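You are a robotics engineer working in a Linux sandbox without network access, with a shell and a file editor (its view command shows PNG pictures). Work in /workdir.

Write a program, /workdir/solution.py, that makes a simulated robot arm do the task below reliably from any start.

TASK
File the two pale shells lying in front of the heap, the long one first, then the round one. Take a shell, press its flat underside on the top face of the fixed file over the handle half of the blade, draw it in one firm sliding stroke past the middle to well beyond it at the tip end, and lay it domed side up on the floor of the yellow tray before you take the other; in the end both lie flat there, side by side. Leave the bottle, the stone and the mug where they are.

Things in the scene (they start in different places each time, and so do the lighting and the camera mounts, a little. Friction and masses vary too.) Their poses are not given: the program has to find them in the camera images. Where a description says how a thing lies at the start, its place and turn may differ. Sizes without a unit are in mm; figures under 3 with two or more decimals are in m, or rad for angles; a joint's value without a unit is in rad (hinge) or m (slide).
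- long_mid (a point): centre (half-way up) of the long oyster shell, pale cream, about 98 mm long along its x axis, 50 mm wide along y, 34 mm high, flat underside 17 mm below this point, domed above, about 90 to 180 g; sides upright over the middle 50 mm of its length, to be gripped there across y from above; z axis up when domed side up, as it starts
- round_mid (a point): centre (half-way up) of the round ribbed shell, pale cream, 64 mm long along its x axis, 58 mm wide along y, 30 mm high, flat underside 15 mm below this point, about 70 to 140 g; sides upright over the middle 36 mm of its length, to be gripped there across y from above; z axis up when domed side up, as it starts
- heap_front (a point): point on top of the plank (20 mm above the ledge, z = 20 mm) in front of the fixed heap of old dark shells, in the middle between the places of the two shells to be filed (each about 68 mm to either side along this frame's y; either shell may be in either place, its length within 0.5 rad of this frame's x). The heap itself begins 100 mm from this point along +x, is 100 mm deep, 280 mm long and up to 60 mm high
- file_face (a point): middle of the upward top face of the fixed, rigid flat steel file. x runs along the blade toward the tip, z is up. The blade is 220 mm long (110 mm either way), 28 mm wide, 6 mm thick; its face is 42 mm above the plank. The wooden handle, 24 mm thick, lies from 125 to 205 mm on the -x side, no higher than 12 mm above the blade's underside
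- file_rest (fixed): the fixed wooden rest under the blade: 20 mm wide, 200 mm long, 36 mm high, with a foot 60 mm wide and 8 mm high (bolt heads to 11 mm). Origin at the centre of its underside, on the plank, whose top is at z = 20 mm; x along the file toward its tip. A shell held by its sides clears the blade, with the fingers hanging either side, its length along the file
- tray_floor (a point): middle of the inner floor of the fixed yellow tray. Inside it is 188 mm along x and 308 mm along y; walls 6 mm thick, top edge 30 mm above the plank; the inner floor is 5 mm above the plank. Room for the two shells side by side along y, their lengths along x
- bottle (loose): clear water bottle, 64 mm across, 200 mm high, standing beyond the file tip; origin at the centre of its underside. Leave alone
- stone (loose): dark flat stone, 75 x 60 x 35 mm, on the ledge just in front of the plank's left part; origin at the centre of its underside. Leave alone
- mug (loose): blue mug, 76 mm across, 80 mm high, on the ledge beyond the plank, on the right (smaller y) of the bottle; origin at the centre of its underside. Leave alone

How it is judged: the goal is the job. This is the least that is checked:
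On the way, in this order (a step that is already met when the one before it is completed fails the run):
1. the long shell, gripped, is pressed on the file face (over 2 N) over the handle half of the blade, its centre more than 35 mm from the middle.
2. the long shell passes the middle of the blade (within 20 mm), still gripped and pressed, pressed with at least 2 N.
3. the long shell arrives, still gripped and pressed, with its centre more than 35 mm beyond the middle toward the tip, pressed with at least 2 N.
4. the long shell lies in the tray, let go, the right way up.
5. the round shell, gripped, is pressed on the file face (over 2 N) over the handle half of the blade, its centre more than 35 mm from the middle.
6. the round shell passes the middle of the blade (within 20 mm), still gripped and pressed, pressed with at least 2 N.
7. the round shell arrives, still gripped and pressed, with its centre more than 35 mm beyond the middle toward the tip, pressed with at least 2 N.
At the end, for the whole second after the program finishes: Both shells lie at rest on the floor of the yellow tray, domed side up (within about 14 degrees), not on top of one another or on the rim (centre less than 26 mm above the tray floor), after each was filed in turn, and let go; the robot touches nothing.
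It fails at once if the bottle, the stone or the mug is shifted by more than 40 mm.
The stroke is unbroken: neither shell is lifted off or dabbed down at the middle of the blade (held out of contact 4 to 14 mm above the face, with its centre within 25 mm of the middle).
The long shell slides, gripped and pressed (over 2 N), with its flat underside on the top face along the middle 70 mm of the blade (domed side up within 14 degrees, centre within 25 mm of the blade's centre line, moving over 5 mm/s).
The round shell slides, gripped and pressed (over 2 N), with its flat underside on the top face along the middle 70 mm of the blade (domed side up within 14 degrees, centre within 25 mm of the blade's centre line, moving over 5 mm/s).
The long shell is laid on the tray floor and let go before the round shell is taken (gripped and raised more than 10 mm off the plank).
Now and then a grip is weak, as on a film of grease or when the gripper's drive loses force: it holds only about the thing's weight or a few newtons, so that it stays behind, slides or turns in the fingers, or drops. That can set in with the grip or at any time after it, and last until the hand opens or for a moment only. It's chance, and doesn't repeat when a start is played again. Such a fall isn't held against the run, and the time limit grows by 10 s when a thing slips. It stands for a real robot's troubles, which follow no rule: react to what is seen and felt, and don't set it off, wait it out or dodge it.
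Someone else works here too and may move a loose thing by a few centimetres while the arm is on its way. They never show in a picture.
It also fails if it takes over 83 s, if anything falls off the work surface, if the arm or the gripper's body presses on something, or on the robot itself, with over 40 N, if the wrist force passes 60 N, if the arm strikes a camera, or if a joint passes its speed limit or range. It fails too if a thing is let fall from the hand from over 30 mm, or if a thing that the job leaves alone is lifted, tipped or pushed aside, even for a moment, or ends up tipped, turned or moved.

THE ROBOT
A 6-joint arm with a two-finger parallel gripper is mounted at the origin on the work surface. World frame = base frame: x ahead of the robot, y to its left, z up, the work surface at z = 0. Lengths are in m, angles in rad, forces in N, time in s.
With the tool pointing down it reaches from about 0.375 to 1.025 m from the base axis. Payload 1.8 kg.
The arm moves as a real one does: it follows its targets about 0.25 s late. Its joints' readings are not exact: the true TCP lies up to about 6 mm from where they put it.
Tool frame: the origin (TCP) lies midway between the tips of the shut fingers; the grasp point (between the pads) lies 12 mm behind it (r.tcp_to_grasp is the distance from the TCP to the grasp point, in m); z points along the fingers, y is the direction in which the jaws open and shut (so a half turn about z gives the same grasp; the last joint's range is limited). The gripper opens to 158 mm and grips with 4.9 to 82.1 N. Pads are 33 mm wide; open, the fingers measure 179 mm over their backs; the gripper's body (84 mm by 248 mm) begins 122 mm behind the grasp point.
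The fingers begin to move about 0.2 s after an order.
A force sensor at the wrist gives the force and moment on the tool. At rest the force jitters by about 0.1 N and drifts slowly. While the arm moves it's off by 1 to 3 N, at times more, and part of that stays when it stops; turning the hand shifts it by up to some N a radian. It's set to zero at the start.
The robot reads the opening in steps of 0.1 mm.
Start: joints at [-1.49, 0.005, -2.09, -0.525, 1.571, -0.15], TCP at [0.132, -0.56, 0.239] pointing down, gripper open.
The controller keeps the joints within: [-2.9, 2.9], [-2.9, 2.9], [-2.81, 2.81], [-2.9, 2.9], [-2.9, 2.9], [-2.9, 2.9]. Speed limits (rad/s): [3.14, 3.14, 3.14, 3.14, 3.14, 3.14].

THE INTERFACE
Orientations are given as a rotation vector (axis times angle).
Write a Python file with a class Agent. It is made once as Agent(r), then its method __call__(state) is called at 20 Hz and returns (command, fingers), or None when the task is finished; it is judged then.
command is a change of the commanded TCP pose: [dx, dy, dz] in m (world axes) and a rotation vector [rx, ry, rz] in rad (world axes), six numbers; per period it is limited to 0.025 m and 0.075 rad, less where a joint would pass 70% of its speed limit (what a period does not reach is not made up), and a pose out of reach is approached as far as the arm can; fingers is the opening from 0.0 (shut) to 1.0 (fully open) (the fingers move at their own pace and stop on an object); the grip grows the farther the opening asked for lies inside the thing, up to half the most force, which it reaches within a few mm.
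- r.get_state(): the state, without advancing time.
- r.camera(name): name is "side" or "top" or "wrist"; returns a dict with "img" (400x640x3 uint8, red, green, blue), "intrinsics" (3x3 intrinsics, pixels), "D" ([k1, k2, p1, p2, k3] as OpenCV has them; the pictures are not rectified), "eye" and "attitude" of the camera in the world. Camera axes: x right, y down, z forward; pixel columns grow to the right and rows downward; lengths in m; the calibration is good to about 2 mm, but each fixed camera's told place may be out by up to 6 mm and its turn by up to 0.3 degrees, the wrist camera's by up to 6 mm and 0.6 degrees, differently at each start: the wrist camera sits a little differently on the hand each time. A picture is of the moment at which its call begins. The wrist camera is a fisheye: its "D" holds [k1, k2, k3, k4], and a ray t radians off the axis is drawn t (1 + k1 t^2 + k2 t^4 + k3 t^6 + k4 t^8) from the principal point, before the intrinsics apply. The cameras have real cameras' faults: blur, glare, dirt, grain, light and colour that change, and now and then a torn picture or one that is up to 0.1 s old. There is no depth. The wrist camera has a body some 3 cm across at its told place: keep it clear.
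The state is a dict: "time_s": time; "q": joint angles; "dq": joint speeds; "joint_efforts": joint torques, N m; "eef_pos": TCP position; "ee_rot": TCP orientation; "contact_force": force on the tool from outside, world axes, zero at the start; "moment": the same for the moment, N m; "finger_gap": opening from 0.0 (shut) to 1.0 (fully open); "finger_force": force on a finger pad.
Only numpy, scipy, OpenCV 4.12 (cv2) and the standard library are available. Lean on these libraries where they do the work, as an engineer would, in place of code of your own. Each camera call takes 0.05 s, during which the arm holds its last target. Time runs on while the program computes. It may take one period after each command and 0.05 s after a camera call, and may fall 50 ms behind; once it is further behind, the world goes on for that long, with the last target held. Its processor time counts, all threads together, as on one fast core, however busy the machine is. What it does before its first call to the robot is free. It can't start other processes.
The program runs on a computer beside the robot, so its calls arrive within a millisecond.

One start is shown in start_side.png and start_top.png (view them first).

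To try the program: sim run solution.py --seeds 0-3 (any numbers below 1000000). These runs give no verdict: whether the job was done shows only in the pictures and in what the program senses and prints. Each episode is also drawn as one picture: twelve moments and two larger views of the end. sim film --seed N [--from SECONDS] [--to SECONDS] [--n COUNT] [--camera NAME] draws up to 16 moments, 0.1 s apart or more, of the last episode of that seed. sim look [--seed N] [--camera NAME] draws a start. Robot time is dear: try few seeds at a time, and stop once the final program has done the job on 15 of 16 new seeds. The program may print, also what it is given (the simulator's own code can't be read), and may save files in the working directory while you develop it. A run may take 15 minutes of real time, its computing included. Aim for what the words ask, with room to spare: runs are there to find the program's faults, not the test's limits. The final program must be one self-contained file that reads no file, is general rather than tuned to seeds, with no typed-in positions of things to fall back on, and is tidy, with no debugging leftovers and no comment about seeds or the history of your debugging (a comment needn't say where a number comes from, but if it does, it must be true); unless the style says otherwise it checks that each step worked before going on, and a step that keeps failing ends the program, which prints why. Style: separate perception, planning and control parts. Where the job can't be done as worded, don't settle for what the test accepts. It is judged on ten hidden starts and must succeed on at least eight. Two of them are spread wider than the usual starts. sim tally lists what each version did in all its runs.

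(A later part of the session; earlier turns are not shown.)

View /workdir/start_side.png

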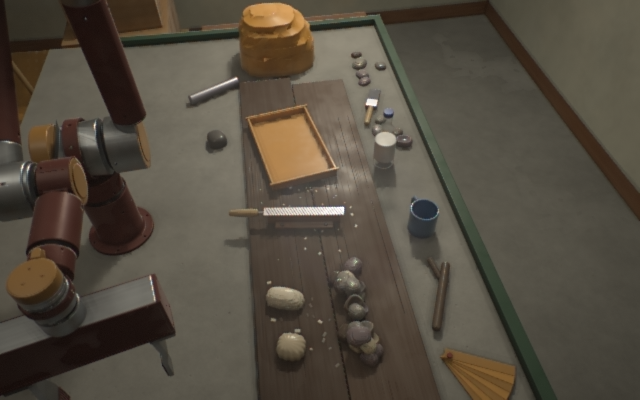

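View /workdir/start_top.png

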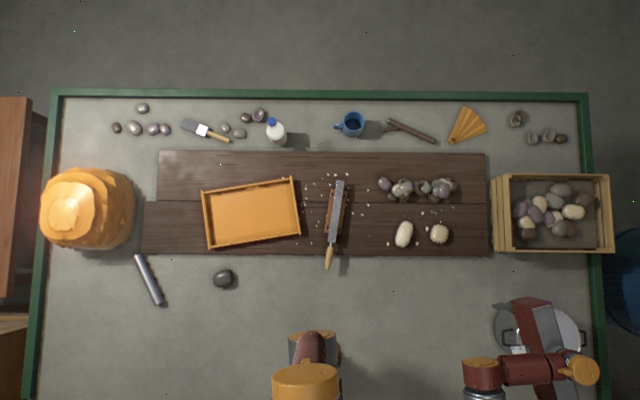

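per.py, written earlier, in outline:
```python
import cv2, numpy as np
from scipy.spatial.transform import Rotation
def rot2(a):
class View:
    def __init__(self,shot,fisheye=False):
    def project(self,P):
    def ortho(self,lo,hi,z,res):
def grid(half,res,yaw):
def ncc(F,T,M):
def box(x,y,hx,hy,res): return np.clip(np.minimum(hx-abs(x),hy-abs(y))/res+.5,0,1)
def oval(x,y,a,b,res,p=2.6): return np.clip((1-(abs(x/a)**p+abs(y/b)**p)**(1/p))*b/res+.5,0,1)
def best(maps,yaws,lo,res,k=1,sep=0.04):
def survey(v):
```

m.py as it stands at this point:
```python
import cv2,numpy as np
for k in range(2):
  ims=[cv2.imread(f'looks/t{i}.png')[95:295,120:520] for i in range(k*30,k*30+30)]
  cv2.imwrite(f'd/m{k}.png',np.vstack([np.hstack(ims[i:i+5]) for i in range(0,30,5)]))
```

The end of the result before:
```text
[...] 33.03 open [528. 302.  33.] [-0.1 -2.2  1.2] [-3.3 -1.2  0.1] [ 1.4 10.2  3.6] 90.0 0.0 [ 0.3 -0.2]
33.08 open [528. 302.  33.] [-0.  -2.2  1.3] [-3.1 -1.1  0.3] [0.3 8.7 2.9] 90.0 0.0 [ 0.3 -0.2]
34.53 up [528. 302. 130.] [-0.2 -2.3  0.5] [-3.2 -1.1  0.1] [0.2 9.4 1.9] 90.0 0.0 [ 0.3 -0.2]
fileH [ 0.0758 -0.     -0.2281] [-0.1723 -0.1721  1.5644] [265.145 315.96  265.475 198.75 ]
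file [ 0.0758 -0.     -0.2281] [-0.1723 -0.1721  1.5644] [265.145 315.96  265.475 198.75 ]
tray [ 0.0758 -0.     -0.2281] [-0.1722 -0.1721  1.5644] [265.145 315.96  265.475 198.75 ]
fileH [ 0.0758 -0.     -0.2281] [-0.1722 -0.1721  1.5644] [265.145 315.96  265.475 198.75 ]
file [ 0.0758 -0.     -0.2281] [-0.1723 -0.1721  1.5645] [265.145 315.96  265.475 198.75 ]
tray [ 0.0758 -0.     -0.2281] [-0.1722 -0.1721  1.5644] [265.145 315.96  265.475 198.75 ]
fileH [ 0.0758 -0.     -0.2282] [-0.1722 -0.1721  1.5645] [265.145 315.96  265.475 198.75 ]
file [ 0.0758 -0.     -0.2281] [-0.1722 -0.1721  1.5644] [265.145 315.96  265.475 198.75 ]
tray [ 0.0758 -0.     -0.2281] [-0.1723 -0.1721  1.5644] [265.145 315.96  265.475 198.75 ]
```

```bash
cd /workdir; cat > t2.py <<'E'
from per import *
import pickle,glob
ims=[]
for f in sorted(glob.glob('d/r_*')):
    log,shots=pickle.load(open(f,'rb'))
    for tag,n,d,st in shots:
        if n=='wrist' and tag in('round','long','low','grip','above','intray'):
            v=View(d,True); p=st['eef_pos']; z=0.035 if tag not in('above',) else p[2]+.005
            o=v.ortho(p[:2]-.075,p[:2]+.0749,z,.0004)[::-1,::-1,::-1]
            ims.append(o)
while len(ims)%5: ims.append(ims[0]*0)
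cv2.imwrite('d/m.png',np.vstack([np.hstack(ims[i:i+5]) for i in range(0,len(ims),5)]))
log,shots=pickle.load(open(sorted(glob.glob('d/r_*'))[0],'rb'))
ims=[]
for tag,n,d,st in shots:
    if n=='side':
        u=View(d).project(st['eef_pos'] if tag!='start' else [.48,-.17,.03]).astype(int); ims.append(cv2.resize(d['img'][u[1]-50:u[1]+50,u[0]-50:u[0]+50,::-1],None,fx=4,fy=4,interpolation=cv2.INTER_CUBIC))
cv2.imwrite('d/w.png',np.hstack(ims[:5]))
E
python3 t2.py
```

View /workdir/d/m.png

View /workdir/d/w.png

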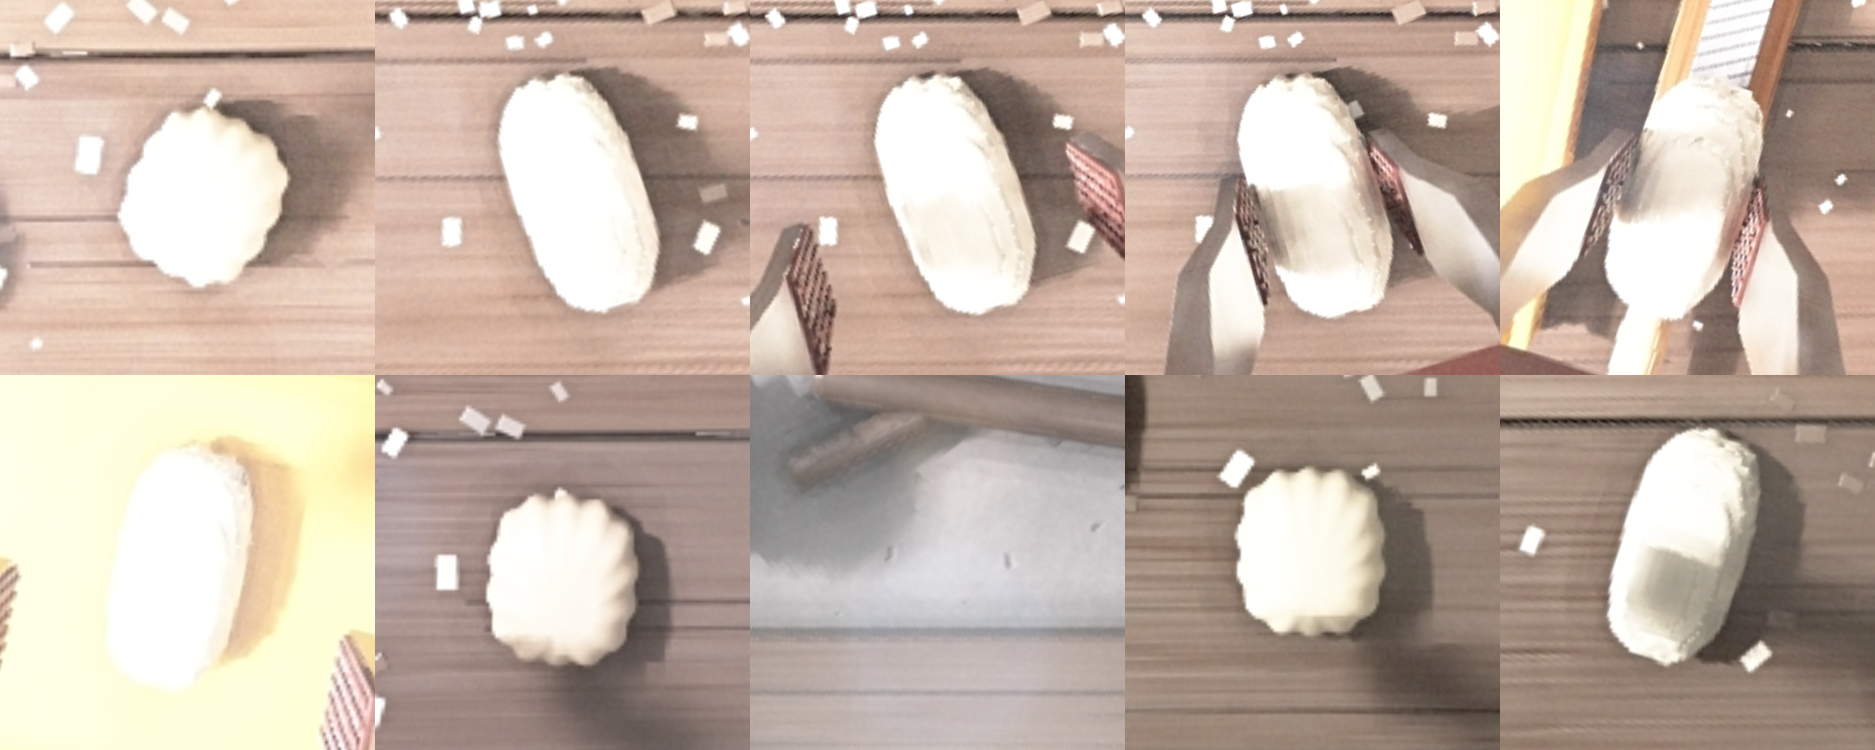

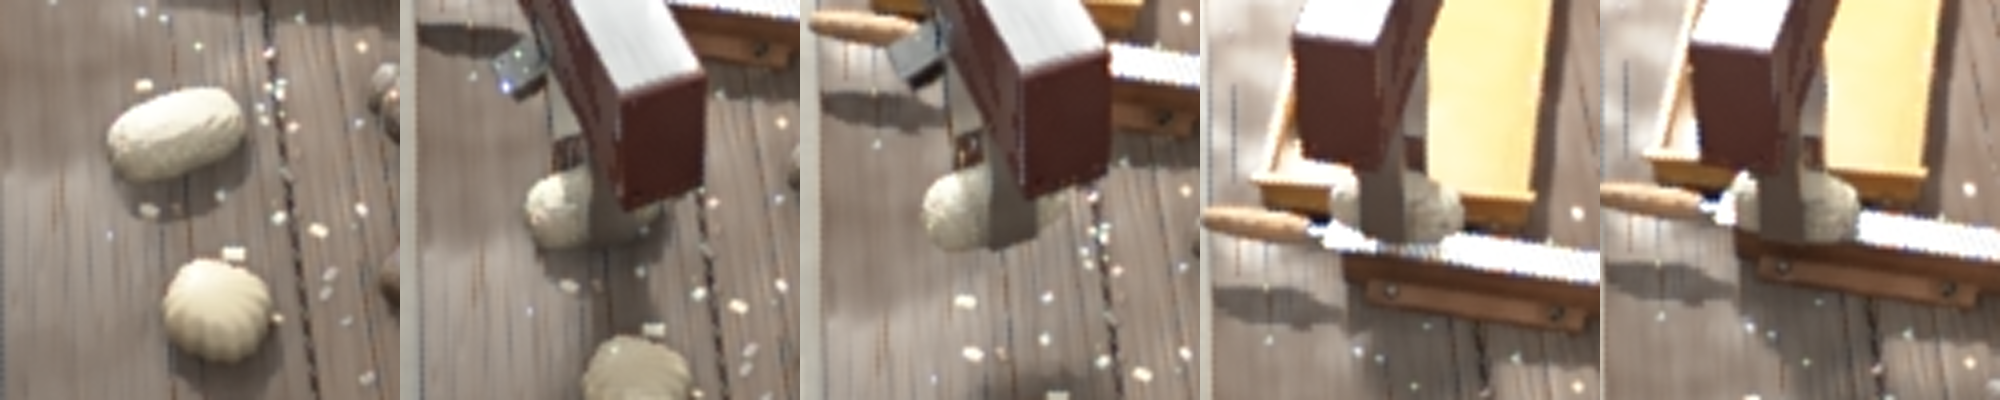

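```bash
cd /workdir; cat > perc.py <<'E'
"""File two shells on a fixed file and lay them in a tray.

Perception finds things by matching their outlines in rectified pictures, planning turns
their poses into hand poses, control moves and feels, and Job strings the steps together.
A planar pose is an array [x, y, yaw] in the world.
"""
from dataclasses import dataclass

import cv2
import numpy as np
from scipy.spatial.transform import Rotation

cv2.setNumThreads(1)

PERIOD = 0.05
MAX_GAP = 0.158
PLANK_Z = 0.020
FILE_Z = PLANK_Z + 0.042
TRAY_Z = PLANK_Z + 0.005
BLADE_HALF = (0.110, 0.014)
FOOT_HALF = (0.100, 0.030)
TRAY_INNER_HALF = (0.094, 0.154)
TRAY_OUTER_HALF = (0.100, 0.160)


@dataclass(frozen=True)
class Shell:
    name: str
    length: float
    width: float
    squareness: float       # exponent of the superellipse that matches its outline


LONG = Shell("long shell", 0.098, 0.050, 2.8)
ROUND = Shell("round shell", 0.066, 0.058, 2.7)


class Failure(Exception):
    """The job cannot go on."""


class Setback(Exception):
    """A step did not work; the shell has to be taken anew."""


def rot2(yaw):
    c, s = np.cos(yaw), np.sin(yaw)
    return np.array([[c, -s], [s, c]])


def to_world(pose, local):
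    return np.asarray(local) @ rot2(pose[2]).T + pose[:2]


def to_local(pose, world):
    return (np.asarray(world)[..., :2] - pose[:2]) @ rot2(pose[2])


def shifted(pose, dx, dy=0.0):
    return np.append(to_world(pose, (dx, dy)), pose[2])


def half_turn_wrap(yaw):
    return (yaw + np.pi / 2) % np.pi - np.pi / 2


# ------------------------------------------------------------------------------- perception

# Weights on red, green and blue under which a thing is brighter than its surroundings.
PALE = (0.0, 0.2, 0.8)
YELLOW = (0.5, 0.5, -1.0)
STEEL = (-0.6, 0.0, 1.0)
WOOD = (1.0, 0.3, -0.8)


class View:
    """One picture with its camera model."""

    def __init__(self, shot, fisheye=False):
        self.image = shot["img"]
        self.K = np.asarray(shot["intrinsics"], float)
        self.D = np.asarray(shot["D"], float)
        self.eye = np.array(shot["eye"], float)
        self.R = Rotation.from_rotvec(shot["attitude"]).as_matrix()
        self.fisheye = fisheye
        self.clear = np.full(self.image.shape[:2], 255, np.uint8)

    def project(self, points):
        p = (np.asarray(points) - self.eye) @ self.R
        rho = np.hypot(p[..., 0], p[..., 1]) + 1e-12
        if self.fisheye:
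            t, radial = np.arctan2(rho, p[..., 2]), self.D[::-1]
        else:
            t, radial = rho / np.maximum(p[..., 2], 1e-3), self.D[[4, 1, 0]]
        scale = t * np.polyval([*radial, 1.0], t * t) / rho
        return p[..., :2] * scale[..., None] * np.diag(self.K)[:2] + self.K[:2, 2]

    def mask_hand(self, state):
        """Mark the pixels that the fingers and the gripper's body cover."""
        tool = Rotation.from_rotvec(state["ee_rot"])
        half = state["finger_gap"] * MAX_GAP / 2

        def pixels(points):
            return self.project(tool.apply(points) + state["eef_pos"]).astype(np.int32)

        for side in (-1, 1):
            finger = [(x, side * (half + y), z) for z, ys in ((0.002, (-0.003, 0.014)), (-0.11, (0.0, 0.03)))
                      for y in ys for x in (-0.021, 0.021)]
            cv2.fillConvexPoly(self.clear, cv2.convexHull(pixels(finger)), 0)
        edge = pixels([(-0.075, y, 0.0) for y in np.linspace(-0.7, 0.7, 29)])
        rows, cols = self.clear.shape
        edge = edge[np.argsort(edge[:, 0])]
        cv2.fillPoly(self.clear, [np.vstack([edge, [(cols, rows), (0, rows)]]).astype(np.int32)], 0)

    def rectify(self, xs, ys, z):
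        """The picture as seen on the level plane z (rows along x), and where it is valid."""
        plane = np.stack([*np.meshgrid(xs, ys, indexing="ij"), np.full((len(xs), len(ys)), z)], -1)
        where = self.project(plane).astype(np.float32)
        image = cv2.remap(self.image, where, None, cv2.INTER_LINEAR, borderMode=cv2.BORDER_REPLICATE)
        return image.astype(np.float32), cv2.remap(self.clear, where, None, cv2.INTER_NEAREST) > 0


@dataclass
class Contour:
    """Points of an outline, their inward normals (scaled by weight) and the colour inside."""
    points: np.ndarray
    normals: np.ndarray
    colour: tuple


def oval_contour(half_x, half_y, exponent, colour, weight=1.0, centre_x=0.0):
    angle = np.linspace(0, 2 * np.pi, 240, endpoint=False)
    rays = np.c_[np.cos(angle) * half_x, np.sin(angle) * half_y]
    points = rays / np.linalg.norm(rays / (half_x, half_y), exponent, axis=1)[:, None]
    tangents = np.roll(points, -1, 0) - np.roll(points, 1, 0)
    normals = tangents[:, ::-1] * (-1, 1) * weight / np.linalg.norm(tangents, axis=1).sum()
    return Contour(points + (centre_x, 0.0), normals, colour)


def box_contour(half, colour, weight=1.0, end_share=0.5):
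    """A rectangle whose two ends along x carry end_share of the weight."""
    t = np.linspace(-0.95, 0.95, 100)
    points, normals = [], []
    for side in (-1.0, 1.0):
        points += [np.c_[np.full_like(t, side), t], np.c_[t, np.full_like(t, side)]]
        normals += [np.tile((-side * end_share, 0), (len(t), 1)), np.tile((0, -side * (1 - end_share)), (len(t), 1))]
    return Contour(np.vstack(points) * half, np.vstack(normals) * weight / (2 * len(t)), colour)


TRAY_OUTLINE = [box_contour(TRAY_OUTER_HALF, YELLOW)]
FILE_OUTLINE = [box_contour(BLADE_HALF, STEEL, 0.75, 0.3), oval_contour(0.04, 0.012, 3, WOOD, 0.25, -0.165)]


def shell_outline(shell):
    return [oval_contour(shell.length / 2, shell.width / 2, shell.squareness, PALE)]


def match(view, outline, xs, ys, z, yaws):
    """Scores [yaw, x, y], at most 1: how much of the outline lies on edges that face its way."""
    step = xs[1] - xs[0]
    pad = int(max(np.linalg.norm(c.points, axis=1).max() for c in outline) / step) + 2
    image, valid = view.rectify(xs[0] + step * np.arange(-pad, len(xs) + pad),
                                ys[0] + step * np.arange(-pad, len(ys) + pad), z)
    scores = np.zeros((len(yaws), len(xs), len(ys)), np.float32)
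    for contour in outline:
        grey = cv2.GaussianBlur(image @ np.float32(contour.colour), (0, 0), 1.0)
        slope = np.stack(np.gradient(grey), -1)
        slope *= (valid / np.sqrt((slope ** 2).sum(-1) + EDGE_FLOOR ** 2))[..., None]
        for score, yaw in zip(scores, yaws):
            kernel = np.zeros((2 * pad + 1, 2 * pad + 1, 2), np.float32)
            cells = np.rint(contour.points @ rot2(yaw).T / step).astype(int) + pad
            np.add.at(kernel, tuple(cells.T), contour.normals @ rot2(yaw).T)
            score += cv2.matchTemplate(slope, kernel, cv2.TM_CCORR)
    return scores

EDGE_FLOOR = 6.0

def span(centre, reach, step):
    n = int(round(reach / step))
    return centre + step * np.arange(-n, n + 1)


def fit(view, outline, guess, z, reach, turn, step=0.0015, turn_step=0.05):
    """The best pose within reach and turn of the guess, and its score."""
    xs, ys, yaws = span(guess[0], reach, step), span(guess[1], reach, step), span(guess[2], turn, turn_step)
    scores = match(view, outline, xs, ys, z, yaws)
    k, i, j = np.unravel_index(scores.argmax(), scores.shape)
    return np.array([xs[i], ys[j], yaws[k]]), float(scores.max())
E
cat > t3.py <<'E'
from perc import *
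import perc,sys
perc.EDGE_FLOOR=float(sys.argv[1])
import pickle,glob,time
d=pickle.load(open(glob.glob('d/p_*')[0],'rb'))['top']
def sv(v):
  out=''
  for o,z,yaws,st in ((TRAY_OUTLINE,.045,span(0,.7,.05),.006),(FILE_OUTLINE,.062,span(0,.8,.04),.004),(shell_outline(LONG),.035,span(0,1.5,.15),.004),(shell_outline(ROUND),.035,span(0,.6,.4),.004)):
    xs,ys=np.arange(.33,.8,st),np.arange(-.62,.62,st)
    S=match(v,o,xs,ys,z,yaws); top=S.max(0)
    for k in range(2):
        i,j=np.unravel_index(top.argmax(),top.shape); out+='%.2f '%top[i,j]
        if k==0: out+='(%.2f %5.2f %5.2f) '%(xs[i],ys[j],yaws[S[:,i,j].argmax()])
        cv2.circle(top,(int(j),int(i)),int(.05/st),-1,-1)
    out+='| '
  return out
for i in [5,6,7,15,16,18,21,25,33,38,44,46,52]:
    d['img']=cv2.imread(f'looks/t{i}.png')[...,::-1].copy(); v=View(d); t=time.time()
    print(i,sv(v),'%.2f'%(time.time()-t))
ims=[]
for f in sorted(glob.glob('d/r_*')):
    log,shots=pickle.load(open(f,'rb'))
    for tag,n,d,st in shots:
        v=View(d,n=='wrist')
        if n=='wrist': v.mask_hand(st)
        if tag in('start','fileH','file','pair'): print(tag,n,sv(v))
        if tag in ('fileH','low','above') and n=='wrist': ims.append((d['img']*(.5+v.clear[...,None]/510)).astype(np.uint8)[...,::-1])
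while len(ims)%3: ims.append(ims[0]*0)
cv2.imwrite('d/m.png',np.vstack([np.hstack(ims[i:i+3]) for i in range(0,len(ims),3)]))
E
python3 t3.py 6; python3 t3.py 12
```

View /workdir/d/m.png

```text
5 0.96 (0.55 -0.29 -0.10) 0.54 | 0.91 (0.61 -0.01 -0.12) 0.55 | 0.96 (0.49  0.31  0.00) 0.78 | 0.96 (0.50  0.45  0.00) 0.77 |  0.54
6 0.94 (0.59 -0.22  0.10) 0.49 | 0.92 (0.56  0.08 -0.08) 0.50 | 0.97 (0.55  0.37 -0.45) 0.81 | 0.97 (0.51  0.24  0.00) 0.90 |  0.52
7 0.91 (0.53  0.30 -0.20) 0.54 | 0.84 (0.55  0.06 -0.28) 0.53 | 0.98 (0.47 -0.11  0.30) 0.74 | 0.97 (0.49 -0.25 -0.40) 0.89 |  0.53
15 0.93 (0.49 -0.36 -0.15) 0.56 | 0.87 (0.58  0.02  0.12) 0.52 | 0.96 (0.49  0.42 -0.60) 0.68 | 0.95 (0.46  0.28  0.00) 0.84 |  0.52
16 0.94 (0.56 -0.27 -0.15) 0.59 | 0.84 (0.59 -0.01  0.20) 0.57 | 0.91 (0.47  0.46  0.00) 0.76 | 0.93 (0.48  0.32  0.00) 0.79 |  0.53
18 0.89 (0.52 -0.40  0.00) 0.51 | 0.85 (0.54 -0.02 -0.28) 0.53 | 0.75 (0.49  0.33 -0.30) 0.66 | 0.87 (0.44  0.22  0.00) 0.62 |  0.53
21 0.96 (0.50 -0.40 -0.20) 0.59 | 0.89 (0.63  0.11  0.20) 0.60 | 0.97 (0.53  0.26  0.00) 0.87 | 0.97 (0.49  0.38  0.40) 0.85 |  0.53
25 0.95 (0.58 -0.28  0.05) 0.58 | 0.83 (0.49  0.06 -0.28) 0.53 | 0.95 (0.58  0.34  0.15) 0.77 | 0.94 (0.57  0.21 -0.40) 0.76 |  0.53
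33 0.96 (0.57 -0.28 -0.10) 0.54 | 0.91 (0.53  0.04  0.08) 0.53 | 0.97 (0.53  0.30  0.00) 0.76 | 0.93 (0.54  0.43 -0.40) 0.80 |  0.54
38 0.96 (0.54  0.17  0.15) 0.52 | 0.78 (0.60 -0.06 -0.04) 0.56 | 0.98 (0.51 -0.22 -0.30) 0.73 | 0.97 (0.49 -0.36  0.40) 0.86 |  0.53
44 0.95 (0.49  0.21  0.10) 0.56 | 0.91 (0.59 -0.02  0.12) 0.52 | 0.98 (0.44 -0.36 -0.15) 0.73 | 0.98 (0.47 -0.50  0.00) 0.92 |  0.54
46 0.91 (0.55 -0.31  0.05) 0.51 | 0.91 (0.51 -0.06 -0.12) 0.57 | 0.96 (0.54  0.32  0.00) 0.72 | 0.96 (0.51  0.44  0.40) 0.80 |  0.54
52 0.94 (0.57 -0.27  0.15) 0.61 | 0.84 (0.52 -0.03  0.20) 0.51 | 0.97 (0.54  0.22  0.30) 0.75 | 0.96 (0.52  0.36 -0.40) 0.86 |  0.54
start side 0.59 (0.52  0.32 -0.20) 0.52 | 0.89 (0.54  0.06 -0.32) 0.57 | 0.90 (0.47 -0.10  0.30) 0.84 | 0.90 (0.48 -0.25 -0.40) 0.81 | 
start top 0.91 (0.53  0.30 -0.20) 0.54 | 0.84 (0.55  0.06 -0.28) 0.53 | 0.98 (0.47 -0.11  0.30) 0.74 | 0.97 (0.49 -0.25 -0.40) 0.89 | 
fileH wrist 0.45 (0.52  0.30 -0.20) 0.37 | 0.80 (0.55  0.06 -0.28) 0.55 | 0.78 (0.49 -0.24  1.05) 0.76 | 0.95 (0.49 -0.25 -0.40) 0.89 | 
file wrist 0.39 (0.62 -0.07  0.00) 0.36 | 0.70 (0.55  0.06 -0.28) 0.50 | 0.78 (0.49 -0.24  1.05) 0.77 | 0.90 (0.49 -0.25  0.40) 0.82 | 
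pair wrist 0.39 (0.62 -0.03  0.00) 0.38 | 0.71 (0.55  0.06 -0.28) 0.51 | 0.96 (0.47 -0.11  0.30) 0.74 | 0.97 (0.49 -0.25 -0.40) 0.87 | 
start side 0.90 (0.56 -0.25 -0.15) 0.53 | 0.91 (0.59 -0.01  0.16) 0.61 | 0.89 (0.47  0.50 -0.30) 0.80 | 0.91 (0.48  0.35  0.00) 0.74 | 
start top 0.91 (0.57 -0.26 -0.15) 0.53 | 0.85 (0.60 -0.01  0.16) 0.56 | 0.90 (0.48  0.48  0.00) 0.77 | 0.94 (0.49  0.34  0.00) 0.80 | 
fileH wrist 0.64 (0.57 -0.27 -0.20) 0.40 | 0.93 (0.60 -0.02  0.16) 0.63 | 0.91 (0.48  0.48 -0.15) 0.73 | 0.92 (0.49  0.34  0.00) 0.73 | 
file wrist 0.56 (0.57 -0.27 -0.20) 0.41 | 0.74 (0.60 -0.02  0.16) 0.62 | 0.89 (0.47  0.49 -0.30) 0.72 | 0.95 (0.49  0.34  0.00) 0.70 | 
pair wrist 0.63 (0.56 -0.29 -0.15) 0.48 | 0.81 (0.60 -0.02  0.16) 0.60 | 0.82 (0.49  0.48 -0.60) 0.68 | 0.80 (0.48  0.48  0.00) 0.62 | 
start side 0.68 (0.52 -0.37  0.05) 0.58 | 0.83 (0.54  0.00 -0.28) 0.48 | 0.87 (0.49  0.38 -0.60) 0.79 | 0.89 (0.45  0.26 -0.40) 0.72 | 
start top 0.94 (0.52 -0.39  0.00) 0.55 | 0.82 (0.53  0.00 -0.28) 0.53 | 0.89 (0.48  0.36 -0.30) 0.73 | 0.90 (0.43  0.24  0.00) 0.75 | 
fileH wrist 0.87 (0.52 -0.42  0.00) 0.60 | 0.93 (0.54 -0.00 -0.28) 0.58 | 0.71 (0.75 -0.23 -1.50) 0.66 | 0.63 (0.69  0.36  0.00) 0.55 | 
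file wrist 0.87 (0.52 -0.42  0.00) 0.62 | 0.74 (0.54  0.00 -0.28) 0.50 | 0.78 (0.51  0.38  1.50) 0.70 | 0.76 (0.51  0.36  0.00) 0.65 | 
pair wrist 0.74 (0.52 -0.42  0.00) 0.68 | 0.74 (0.54 -0.00 -0.28) 0.50 | 0.97 (0.49  0.36 -0.30) 0.79 | 0.98 (0.44  0.24  0.00) 0.84 | 
5 0.86 (0.55 -0.29 -0.10) 0.46 | 0.81 (0.61 -0.01 -0.12) 0.49 | 0.90 (0.49  0.31  0.00) 0.65 | 0.88 (0.50  0.45  0.00) 0.72 |  0.56
6 0.84 (0.59 -0.22  0.10) 0.43 | 0.82 (0.56  0.08 -0.08) 0.43 | 0.92 (0.55  0.37 -0.45) 0.69 | 0.92 (0.51  0.24  0.00) 0.82 |  0.53
7 0.77 (0.53  0.30 -0.20) 0.43 | 0.69 (0.55  0.06 -0.28) 0.42 | 0.95 (0.47 -0.11  0.30) 0.66 | 0.93 (0.49 -0.25 -0.40) 0.81 |  0.55
15 0.81 (0.49 -0.36 -0.15) 0.46 | 0.76 (0.58  0.02  0.12) 0.45 | 0.89 (0.49  0.42 -0.60) 0.57 | 0.88 (0.46  0.28  0.00) 0.76 |  0.52
16 0.83 (0.56 -0.27 -0.15) 0.45 | 0.73 (0.59 -0.01  0.20) 0.50 | 0.78 (0.47  0.46  0.00) 0.64 | 0.82 (0.48  0.32  0.00) 0.68 |  0.52
18 0.73 (0.52 -0.40  0.00) 0.39 | 0.70 (0.54 -0.02 -0.28) 0.44 | 0.54 (0.49  0.33 -0.30) 0.51 | 0.75 (0.44  0.22  0.00) 0.47 |  0.53
21 0.87 (0.50 -0.40 -0.20) 0.51 | 0.80 (0.63  0.11  0.20) 0.53 | 0.92 (0.53  0.26  0.00) 0.78 | 0.92 (0.49  0.38  0.40) 0.75 |  0.54
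25 0.84 (0.58 -0.28  0.05) 0.47 | 0.71 (0.49  0.06 -0.28) 0.45 | 0.86 (0.58  0.34  0.15) 0.68 | 0.87 (0.57  0.21 -0.40) 0.71 |  0.55
33 0.87 (0.57 -0.28 -0.10) 0.42 | 0.82 (0.53  0.04  0.08) 0.48 | 0.92 (0.53  0.30  0.00) 0.64 | 0.86 (0.54  0.43 -0.40) 0.75 |  0.54
38 0.87 (0.54  0.17  0.15) 0.46 | 0.70 (0.60 -0.06 -0.04) 0.49 | 0.95 (0.51 -0.22 -0.30) 0.63 | 0.93 (0.49 -0.36  0.40) 0.81 |  0.54
44 0.85 (0.49  0.21  0.10) 0.49 | 0.80 (0.59 -0.02  0.12) 0.46 | 0.95 (0.44 -0.36 -0.15) 0.66 | 0.95 (0.47 -0.50  0.00) 0.84 |  0.54
46 0.78 (0.55 -0.31  0.05) 0.40 | 0.81 (0.51 -0.06 -0.12) 0.49 | 0.90 (0.54  0.32  0.00) 0.58 | 0.89 (0.51  0.44  0.40) 0.71 |  0.55
52 0.83 (0.57 -0.27  0.15) 0.54 | 0.74 (0.52 -0.03  0.20) 0.45 | 0.92 (0.54  0.22  0.30) 0.68 | 0.92 (0.52  0.36 -0.40) 0.78 |  0.54
start side 0.48 (0.52  0.32 -0.20) 0.41 | 0.78 (0.54  0.06 -0.32) 0.49 | 0.79 (0.48  0.10 -0.30) 0.75 | 0.79 (0.48 -0.25 -0.40) 0.71 | 
start top 0.77 (0.53  0.30 -0.20) 0.43 | 0.69 (0.55  0.06 -0.28) 0.42 | 0.95 (0.47 -0.11  0.30) 0.66 | 0.93 (0.49 -0.25 -0.40) 0.81 | 
fileH wrist 0.34 (0.52  0.30 -0.20) 0.27 | 0.70 (0.55  0.06 -0.28) 0.47 | 0.68 (0.48  0.08 -0.15) 0.67 | 0.89 (0.49 -0.25 -0.40) 0.81 | 
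file wrist 0.28 (0.62 -0.07  0.00) 0.26 | 0.64 (0.55  0.06 -0.28) 0.44 | 0.70 (0.51  0.08 -0.30) 0.66 | 0.82 (0.49 -0.25  0.40) 0.73 | 
pair wrist 0.29 (0.52  0.32 -0.15) 0.29 | 0.61 (0.55  0.06 -0.28) 0.42 | 0.90 (0.47 -0.11  0.30) 0.66 | 0.92 (0.49 -0.25 -0.40) 0.80 | 
start side 0.76 (0.56 -0.25 -0.15) 0.45 | 0.78 (0.59 -0.01  0.16) 0.50 | 0.77 (0.47  0.50 -0.30) 0.72 | 0.78 (0.48  0.35  0.00) 0.63 | 
start top 0.78 (0.57 -0.26 -0.15) 0.41 | 0.73 (0.60 -0.01  0.16) 0.49 | 0.77 (0.48  0.48  0.00) 0.66 | 0.84 (0.49  0.34  0.00) 0.67 | 
fileH wrist 0.53 (0.57 -0.27 -0.20) 0.31 | 0.84 (0.60 -0.02  0.16) 0.54 | 0.79 (0.48  0.48 -0.15) 0.62 | 0.85 (0.49  0.34  0.00) 0.62 | 
file wrist 0.48 (0.57 -0.26 -0.20) 0.31 | 0.67 (0.60 -0.02  0.16) 0.52 | 0.78 (0.47  0.49 -0.30) 0.60 | 0.87 (0.49  0.34  0.00) 0.60 | 
pair wrist 0.53 (0.57 -0.29 -0.15) 0.31 | 0.72 (0.60 -0.02  0.16) 0.51 | 0.71 (0.49  0.48 -0.60) 0.58 | 0.69 (0.48  0.48 -0.40) 0.52 | 
start side 0.60 (0.52 -0.37  0.00) 0.48 | 0.65 (0.54  0.00 -0.28) 0.38 | 0.73 (0.49  0.38 -0.60) 0.68 | 0.75 (0.45  0.26 -0.40) 0.59 | 
start top 0.82 (0.52 -0.39  0.00) 0.47 | 0.70 (0.53  0.00 -0.28) 0.46 | 0.73 (0.49  0.36 -0.30) 0.59 | 0.79 (0.43  0.24  0.00) 0.62 | 
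fileH wrist 0.72 (0.52 -0.42  0.00) 0.50 | 0.84 (0.54 -0.00 -0.28) 0.51 | 0.59 (0.75 -0.23 -1.50) 0.57 | 0.49 (0.69  0.36  0.00) 0.46 | 
file wrist 0.73 (0.52 -0.42  0.00) 0.51 | 0.67 (0.54  0.00 -0.28) 0.45 | 0.67 (0.51  0.38  1.50) 0.57 | 0.66 (0.51  0.36  0.00) 0.51 | 
pair wrist 0.62 (0.52 -0.36  0.00) 0.61 | 0.65 (0.54 -0.00 -0.28) 0.44 | 0.92 (0.49  0.36 -0.30) 0.69 | 0.93 (0.44  0.24  0.00) 0.78 |
```

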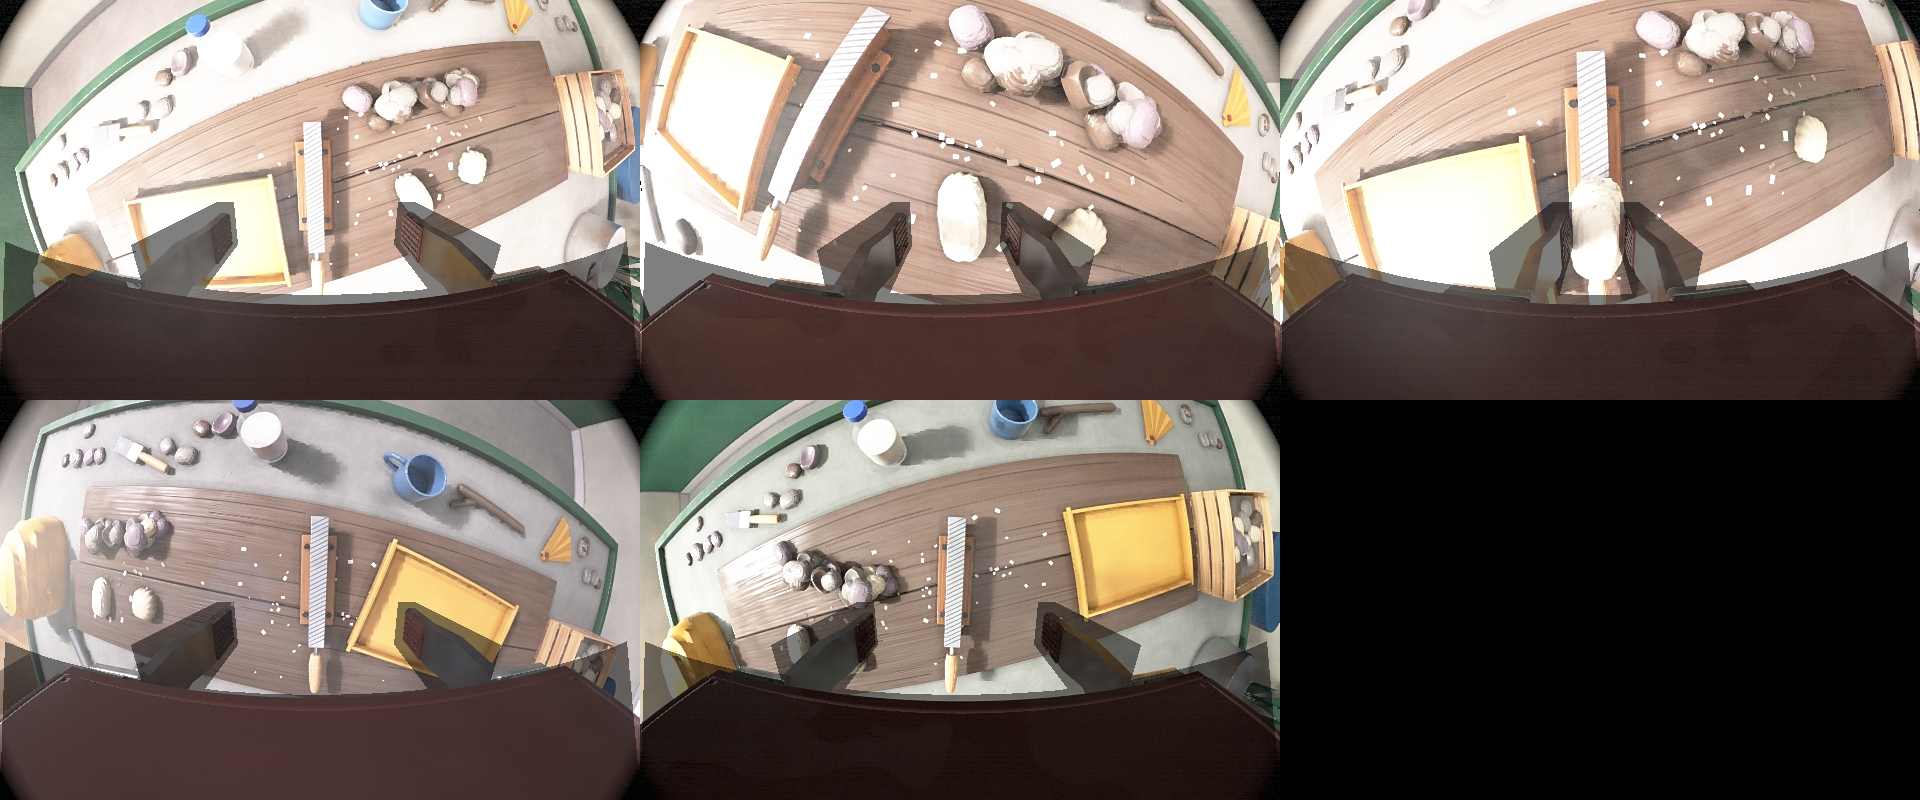

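```bash
cd /workdir; python3 - <<'E'
s=open('perc.py').read()
s=s.replace("\nEDGE_FLOOR = 6.0\n","\n")
s=s.replace("WOOD = (1.0, 0.3, -0.8)\n","WOOD = (1.0, 0.3, -0.8)\nEDGE_FLOOR = 7.0            # grey levels per cell at which an edge counts as clear\nOUTLINE_HEIGHT = 0.012      # height of a shell's visible outline above its underside\n")
s=s.replace("from scipy.spatial","from scipy.ndimage import maximum_filter\nfrom scipy.optimize import least_squares\nfrom scipy.spatial")
s=s[:s.index("def fit(view")]
s=s.replace('''def half_turn_wrap''','''def box_distance(pose, half, points):
    """Signed distance of points from a rectangle, negative inside."""
    d = np.abs(to_local(pose, points)) - half
    return np.linalg.norm(np.maximum(d, 0), axis=-1) + np.minimum(d.max(-1), 0)


def half_turn_wrap''')
s+='''def cells(xs, ys):
    return np.stack(np.meshgrid(xs, ys, indexing="ij"), -1)


def peak(scores, xs, ys, yaws):
    k, i, j = np.unravel_index(scores.argmax(), scores.shape)
    return np.array([xs[i], ys[j], yaws[k]]), float(scores[k, i, j])


def trace(view, shell, pose, z):
    """Fit a shell's outline to the edges near pose; gives the pose and the share of it that fits."""
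    contour = shell_outline(shell)[0]
    inward = contour.normals / np.linalg.norm(contour.normals, axis=1)[:, None]
    probes = contour.points[::2, None] + span(0, 0.007, 0.0005)[:, None] * inward[::2, None]
    grey = np.log(cv2.GaussianBlur(view.image.astype(np.float32) @ np.float32(PALE), (0, 0), 0.8) + 60)
    half = np.array([shell.length, shell.width]) / 2

    def misfit(p, edges):
        local = to_local(p, edges)
        size = np.linalg.norm(local / half, shell.squareness, axis=1)
        return np.append(np.linalg.norm(local, axis=1) * (1 - p[3] / size), (p[3] - 1) * 0.05)

    for starts in ((0.0,) if shell is LONG else np.arange(4) * np.pi / 4, (0.0,)):
        points = to_world(pose, probes)
        where = view.project(np.dstack([points, np.full(points.shape[:2], z)])).astype(np.float32)
        rise = np.gradient(cv2.remap(grey, where, None, cv2.INTER_LINEAR), axis=1)
        visible = cv2.remap(view.clear, where, None, cv2.INTER_NEAREST)[:, 6:-6].all(1)
        found = visible & (rise.max(1) > 0.008)
        if found.sum() < 30:
            return pose, 0.0
        edges = points[found, rise[found].argmax(1)]
        best = min((least_squares(misfit, [*pose[:2], pose[2] + turn, 1.0], args=(edges,), loss="cauchy",
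                                  f_scale=0.0015, x_scale=[0.001, 0.001, 0.03, 0.03], max_nfev=15)
                    for turn in starts), key=lambda result: result.cost)
        pose = np.append(best.x[:2], half_turn_wrap(best.x[2]))
    return pose, float((np.abs(best.fun) < 0.0025).sum() / max(visible.sum(), 0.5 * len(probes)))
'''
open('perc.py','w').write(s)
E
cat > t4.py <<'E'
from perc import *
import pickle,glob,time
np.set_printoptions(precision=4,suppress=True)
ims=[]
for f in sorted(glob.glob('d/r_*')):
    log,shots=pickle.load(open(f,'rb'))
    for tag,n,d,st in shots:
        if n!='wrist' or tag in('fileH','file','tray'): continue
        v=View(d,True); v.mask_hand(st); p=st['eef_pos']
        for sh in (LONG,ROUND):
            held=tag in('grip','lift','above','press','end')
            if sh is ROUND and tag in('above','press','end','open','intray'): continue
            z=p[2]+.004 if held and sh is LONG else .032
            t=time.time(); xs,ys,yaws=span(p[0],.04,.003),span(p[1],.16 if tag in('pair',) or (sh is ROUND and tag!='round') else .04,.003),span(0,1.5,.2)
            q,s=peak(match(v,shell_outline(sh),xs,ys,z,yaws),xs,ys,yaws); t1=time.time()
            q2,s2=trace(v,sh,q,z); print(tag,sh.name,q,'%.2f'%s,q2,'%.2f'%s2,(q2[:2]-p[:2])*1e3,'%.3f %.3f'%(t1-t,time.time()-t1))
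E
python3 t4.py
```

```text
pair long shell [ 0.4684 -0.1119  0.4   ] 0.94 [ 0.469  -0.1128  0.3053] 0.86 [-11.3545  65.0774] 0.019 0.011
pair round shell [ 0.4834 -0.2529 -0.4   ] 0.95 [ 0.4853 -0.254  -0.4952] 1.00 [  4.9086 -76.1513] 0.017 0.021
round long shell [ 0.4944 -0.2599 -0.6   ] 0.66 [ 0.4969 -0.2664 -0.8036] 0.50 [  8.4509 -18.5362] 0.011 0.009
round round shell [ 0.4824 -0.2539 -0.4   ] 0.96 [ 0.4835 -0.2545 -0.4686] 1.01 [-4.8839 -6.615 ] 0.010 0.016
long long shell [ 0.4694 -0.1145  0.4   ] 0.97 [ 0.4691 -0.1157  0.3414] 1.01 [-3.2743 -7.1366] 0.011 0.006
long round shell [ 0.4814 -0.1115  0.4   ] 0.75 [ 0.485  -0.1103  0.3147] 0.60 [12.6253 -1.7477] 0.016 0.020
low long shell [ 0.4695 -0.1143  0.4   ] 0.96 [ 0.4687 -0.1161  0.3445] 1.01 [-3.8387 -7.7663] 0.011 0.005
low round shell [ 0.4815 -0.1113  0.4   ] 0.74 [ 0.4852 -0.1107  0.2502] 0.57 [12.7166 -2.3376] 0.016 0.021
down long shell [ 0.4663 -0.1172  0.4   ] 0.96 [ 0.4681 -0.1167  0.3508] 1.01 [-4.2413 -8.4169] 0.011 0.005
down round shell [ 0.4813 -0.1112  0.4   ] 0.73 [ 0.4847 -0.111   0.3082] 0.60 [12.3231 -2.7601] 0.016 0.020
grip long shell [ 0.4633 -0.1052  0.4   ] 0.61 [ 0.4682 -0.1096  0.2848] 1.00 [-4.0424 -1.3438] 0.011 0.007
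grip round shell [ 0.4873 -0.2612  1.4   ] 0.92 [ 0.4858 -0.2588  1.2121] 0.96 [  13.4648 -150.5353] 0.016 0.019
lift long shell [ 0.4626 -0.1049  0.4   ] 0.63 [ 0.4676 -0.1092  0.2921] 0.93 [-4.0179 -1.3144] 0.011 0.006
lift round shell [ 0.4866 -0.2609  1.    ] 0.92 [ 0.4866 -0.2575  1.2302] 0.90 [  15.0063 -149.5957] 0.016 0.020
above long shell [ 0.4849  0.0832 -0.2   ] 0.57 [ 0.4872  0.0756 -0.3228] 0.74 [-3.7229  1.3977] 0.011 0.007
press long shell [ 0.4923  0.0811 -0.2   ] 0.62 [ 0.4912  0.0763 -0.3323] 0.92 [-4.0803  1.2094] 0.011 0.006
end long shell [ 0.6048  0.0487 -0.4   ] 0.56 [ 0.6005  0.044  -0.3336] 0.81 [-4.3425  1.3293] 0.011 0.007
open long shell [ 0.522   0.3027 -0.2   ] 0.89 [ 0.5227  0.302  -0.2252] 0.96 [-5.2803  2.2259] 0.011 0.006
intray long shell [ 0.5249  0.3028 -0.2   ] 0.82 [ 0.525   0.3031 -0.2229] 0.97 [-2.8979  3.3749] 0.011 0.006
pair long shell [ 0.6391 -0.0028  0.2   ] 0.58 [ 0.6384 -0.0013  0.1754] 0.60 [  8.2534 -16.4996] 0.017 0.007
pair round shell [ 0.6541 -0.0058  0.8   ] 0.42 [ 0.6518 -0.0064  0.1957] 0.57 [ 21.7082 -21.5633] 0.016 0.020
round long shell [ 0.4996  0.3294 -0.6   ] 0.59 [ 0.5002  0.3234 -0.678 ] 0.45 [  3.5356 -12.0112] 0.011 0.010
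round round shell [ 0.4876  0.3354 -0.2   ] 0.96 [ 0.4885  0.3353 -0.0643] 0.98 [-8.1606 -0.0917] 0.010 0.014
long long shell [ 0.7732 -0.2977 -1.    ] 0.52 [ 0.7759 -0.3037 -0.9526] 0.30 [11.7407  0.0199] 0.011 0.008
long round shell [ 0.7732 -0.3157 -0.2   ] 0.59 [ 0.7715 -0.3196 -0.2029] 0.40 [  7.3086 -15.8433] 0.016 0.017
pair long shell [ 0.4903  0.3596 -0.4   ] 0.95 [ 0.4915  0.3581 -0.3049] 0.93 [31.1497 58.4618] 0.017 0.008
pair round shell [0.4393 0.2426 0.    ] 0.97 [0.4401 0.2403 0.0669] 1.01 [-20.2252 -59.3091] 0.016 0.015
round long shell [0.4275 0.2433 0.    ] 0.67 [0.4249 0.2437 0.0736] 0.54 [-11.5475   3.4528] 0.011 0.007
round round shell [0.4395 0.2433 0.    ] 0.96 [0.4397 0.2409 0.0096] 1.00 [3.2137 0.6137] 0.010 0.015
long long shell [ 0.4901  0.3619 -0.4   ] 0.95 [ 0.49    0.3604 -0.3037] 0.98 [5.8944 1.4783] 0.011 0.005
long round shell [ 0.4781  0.3649 -0.2   ] 0.69 [ 0.4742  0.3651 -0.3189] 0.65 [-9.9121  6.2059] 0.015 0.020
```

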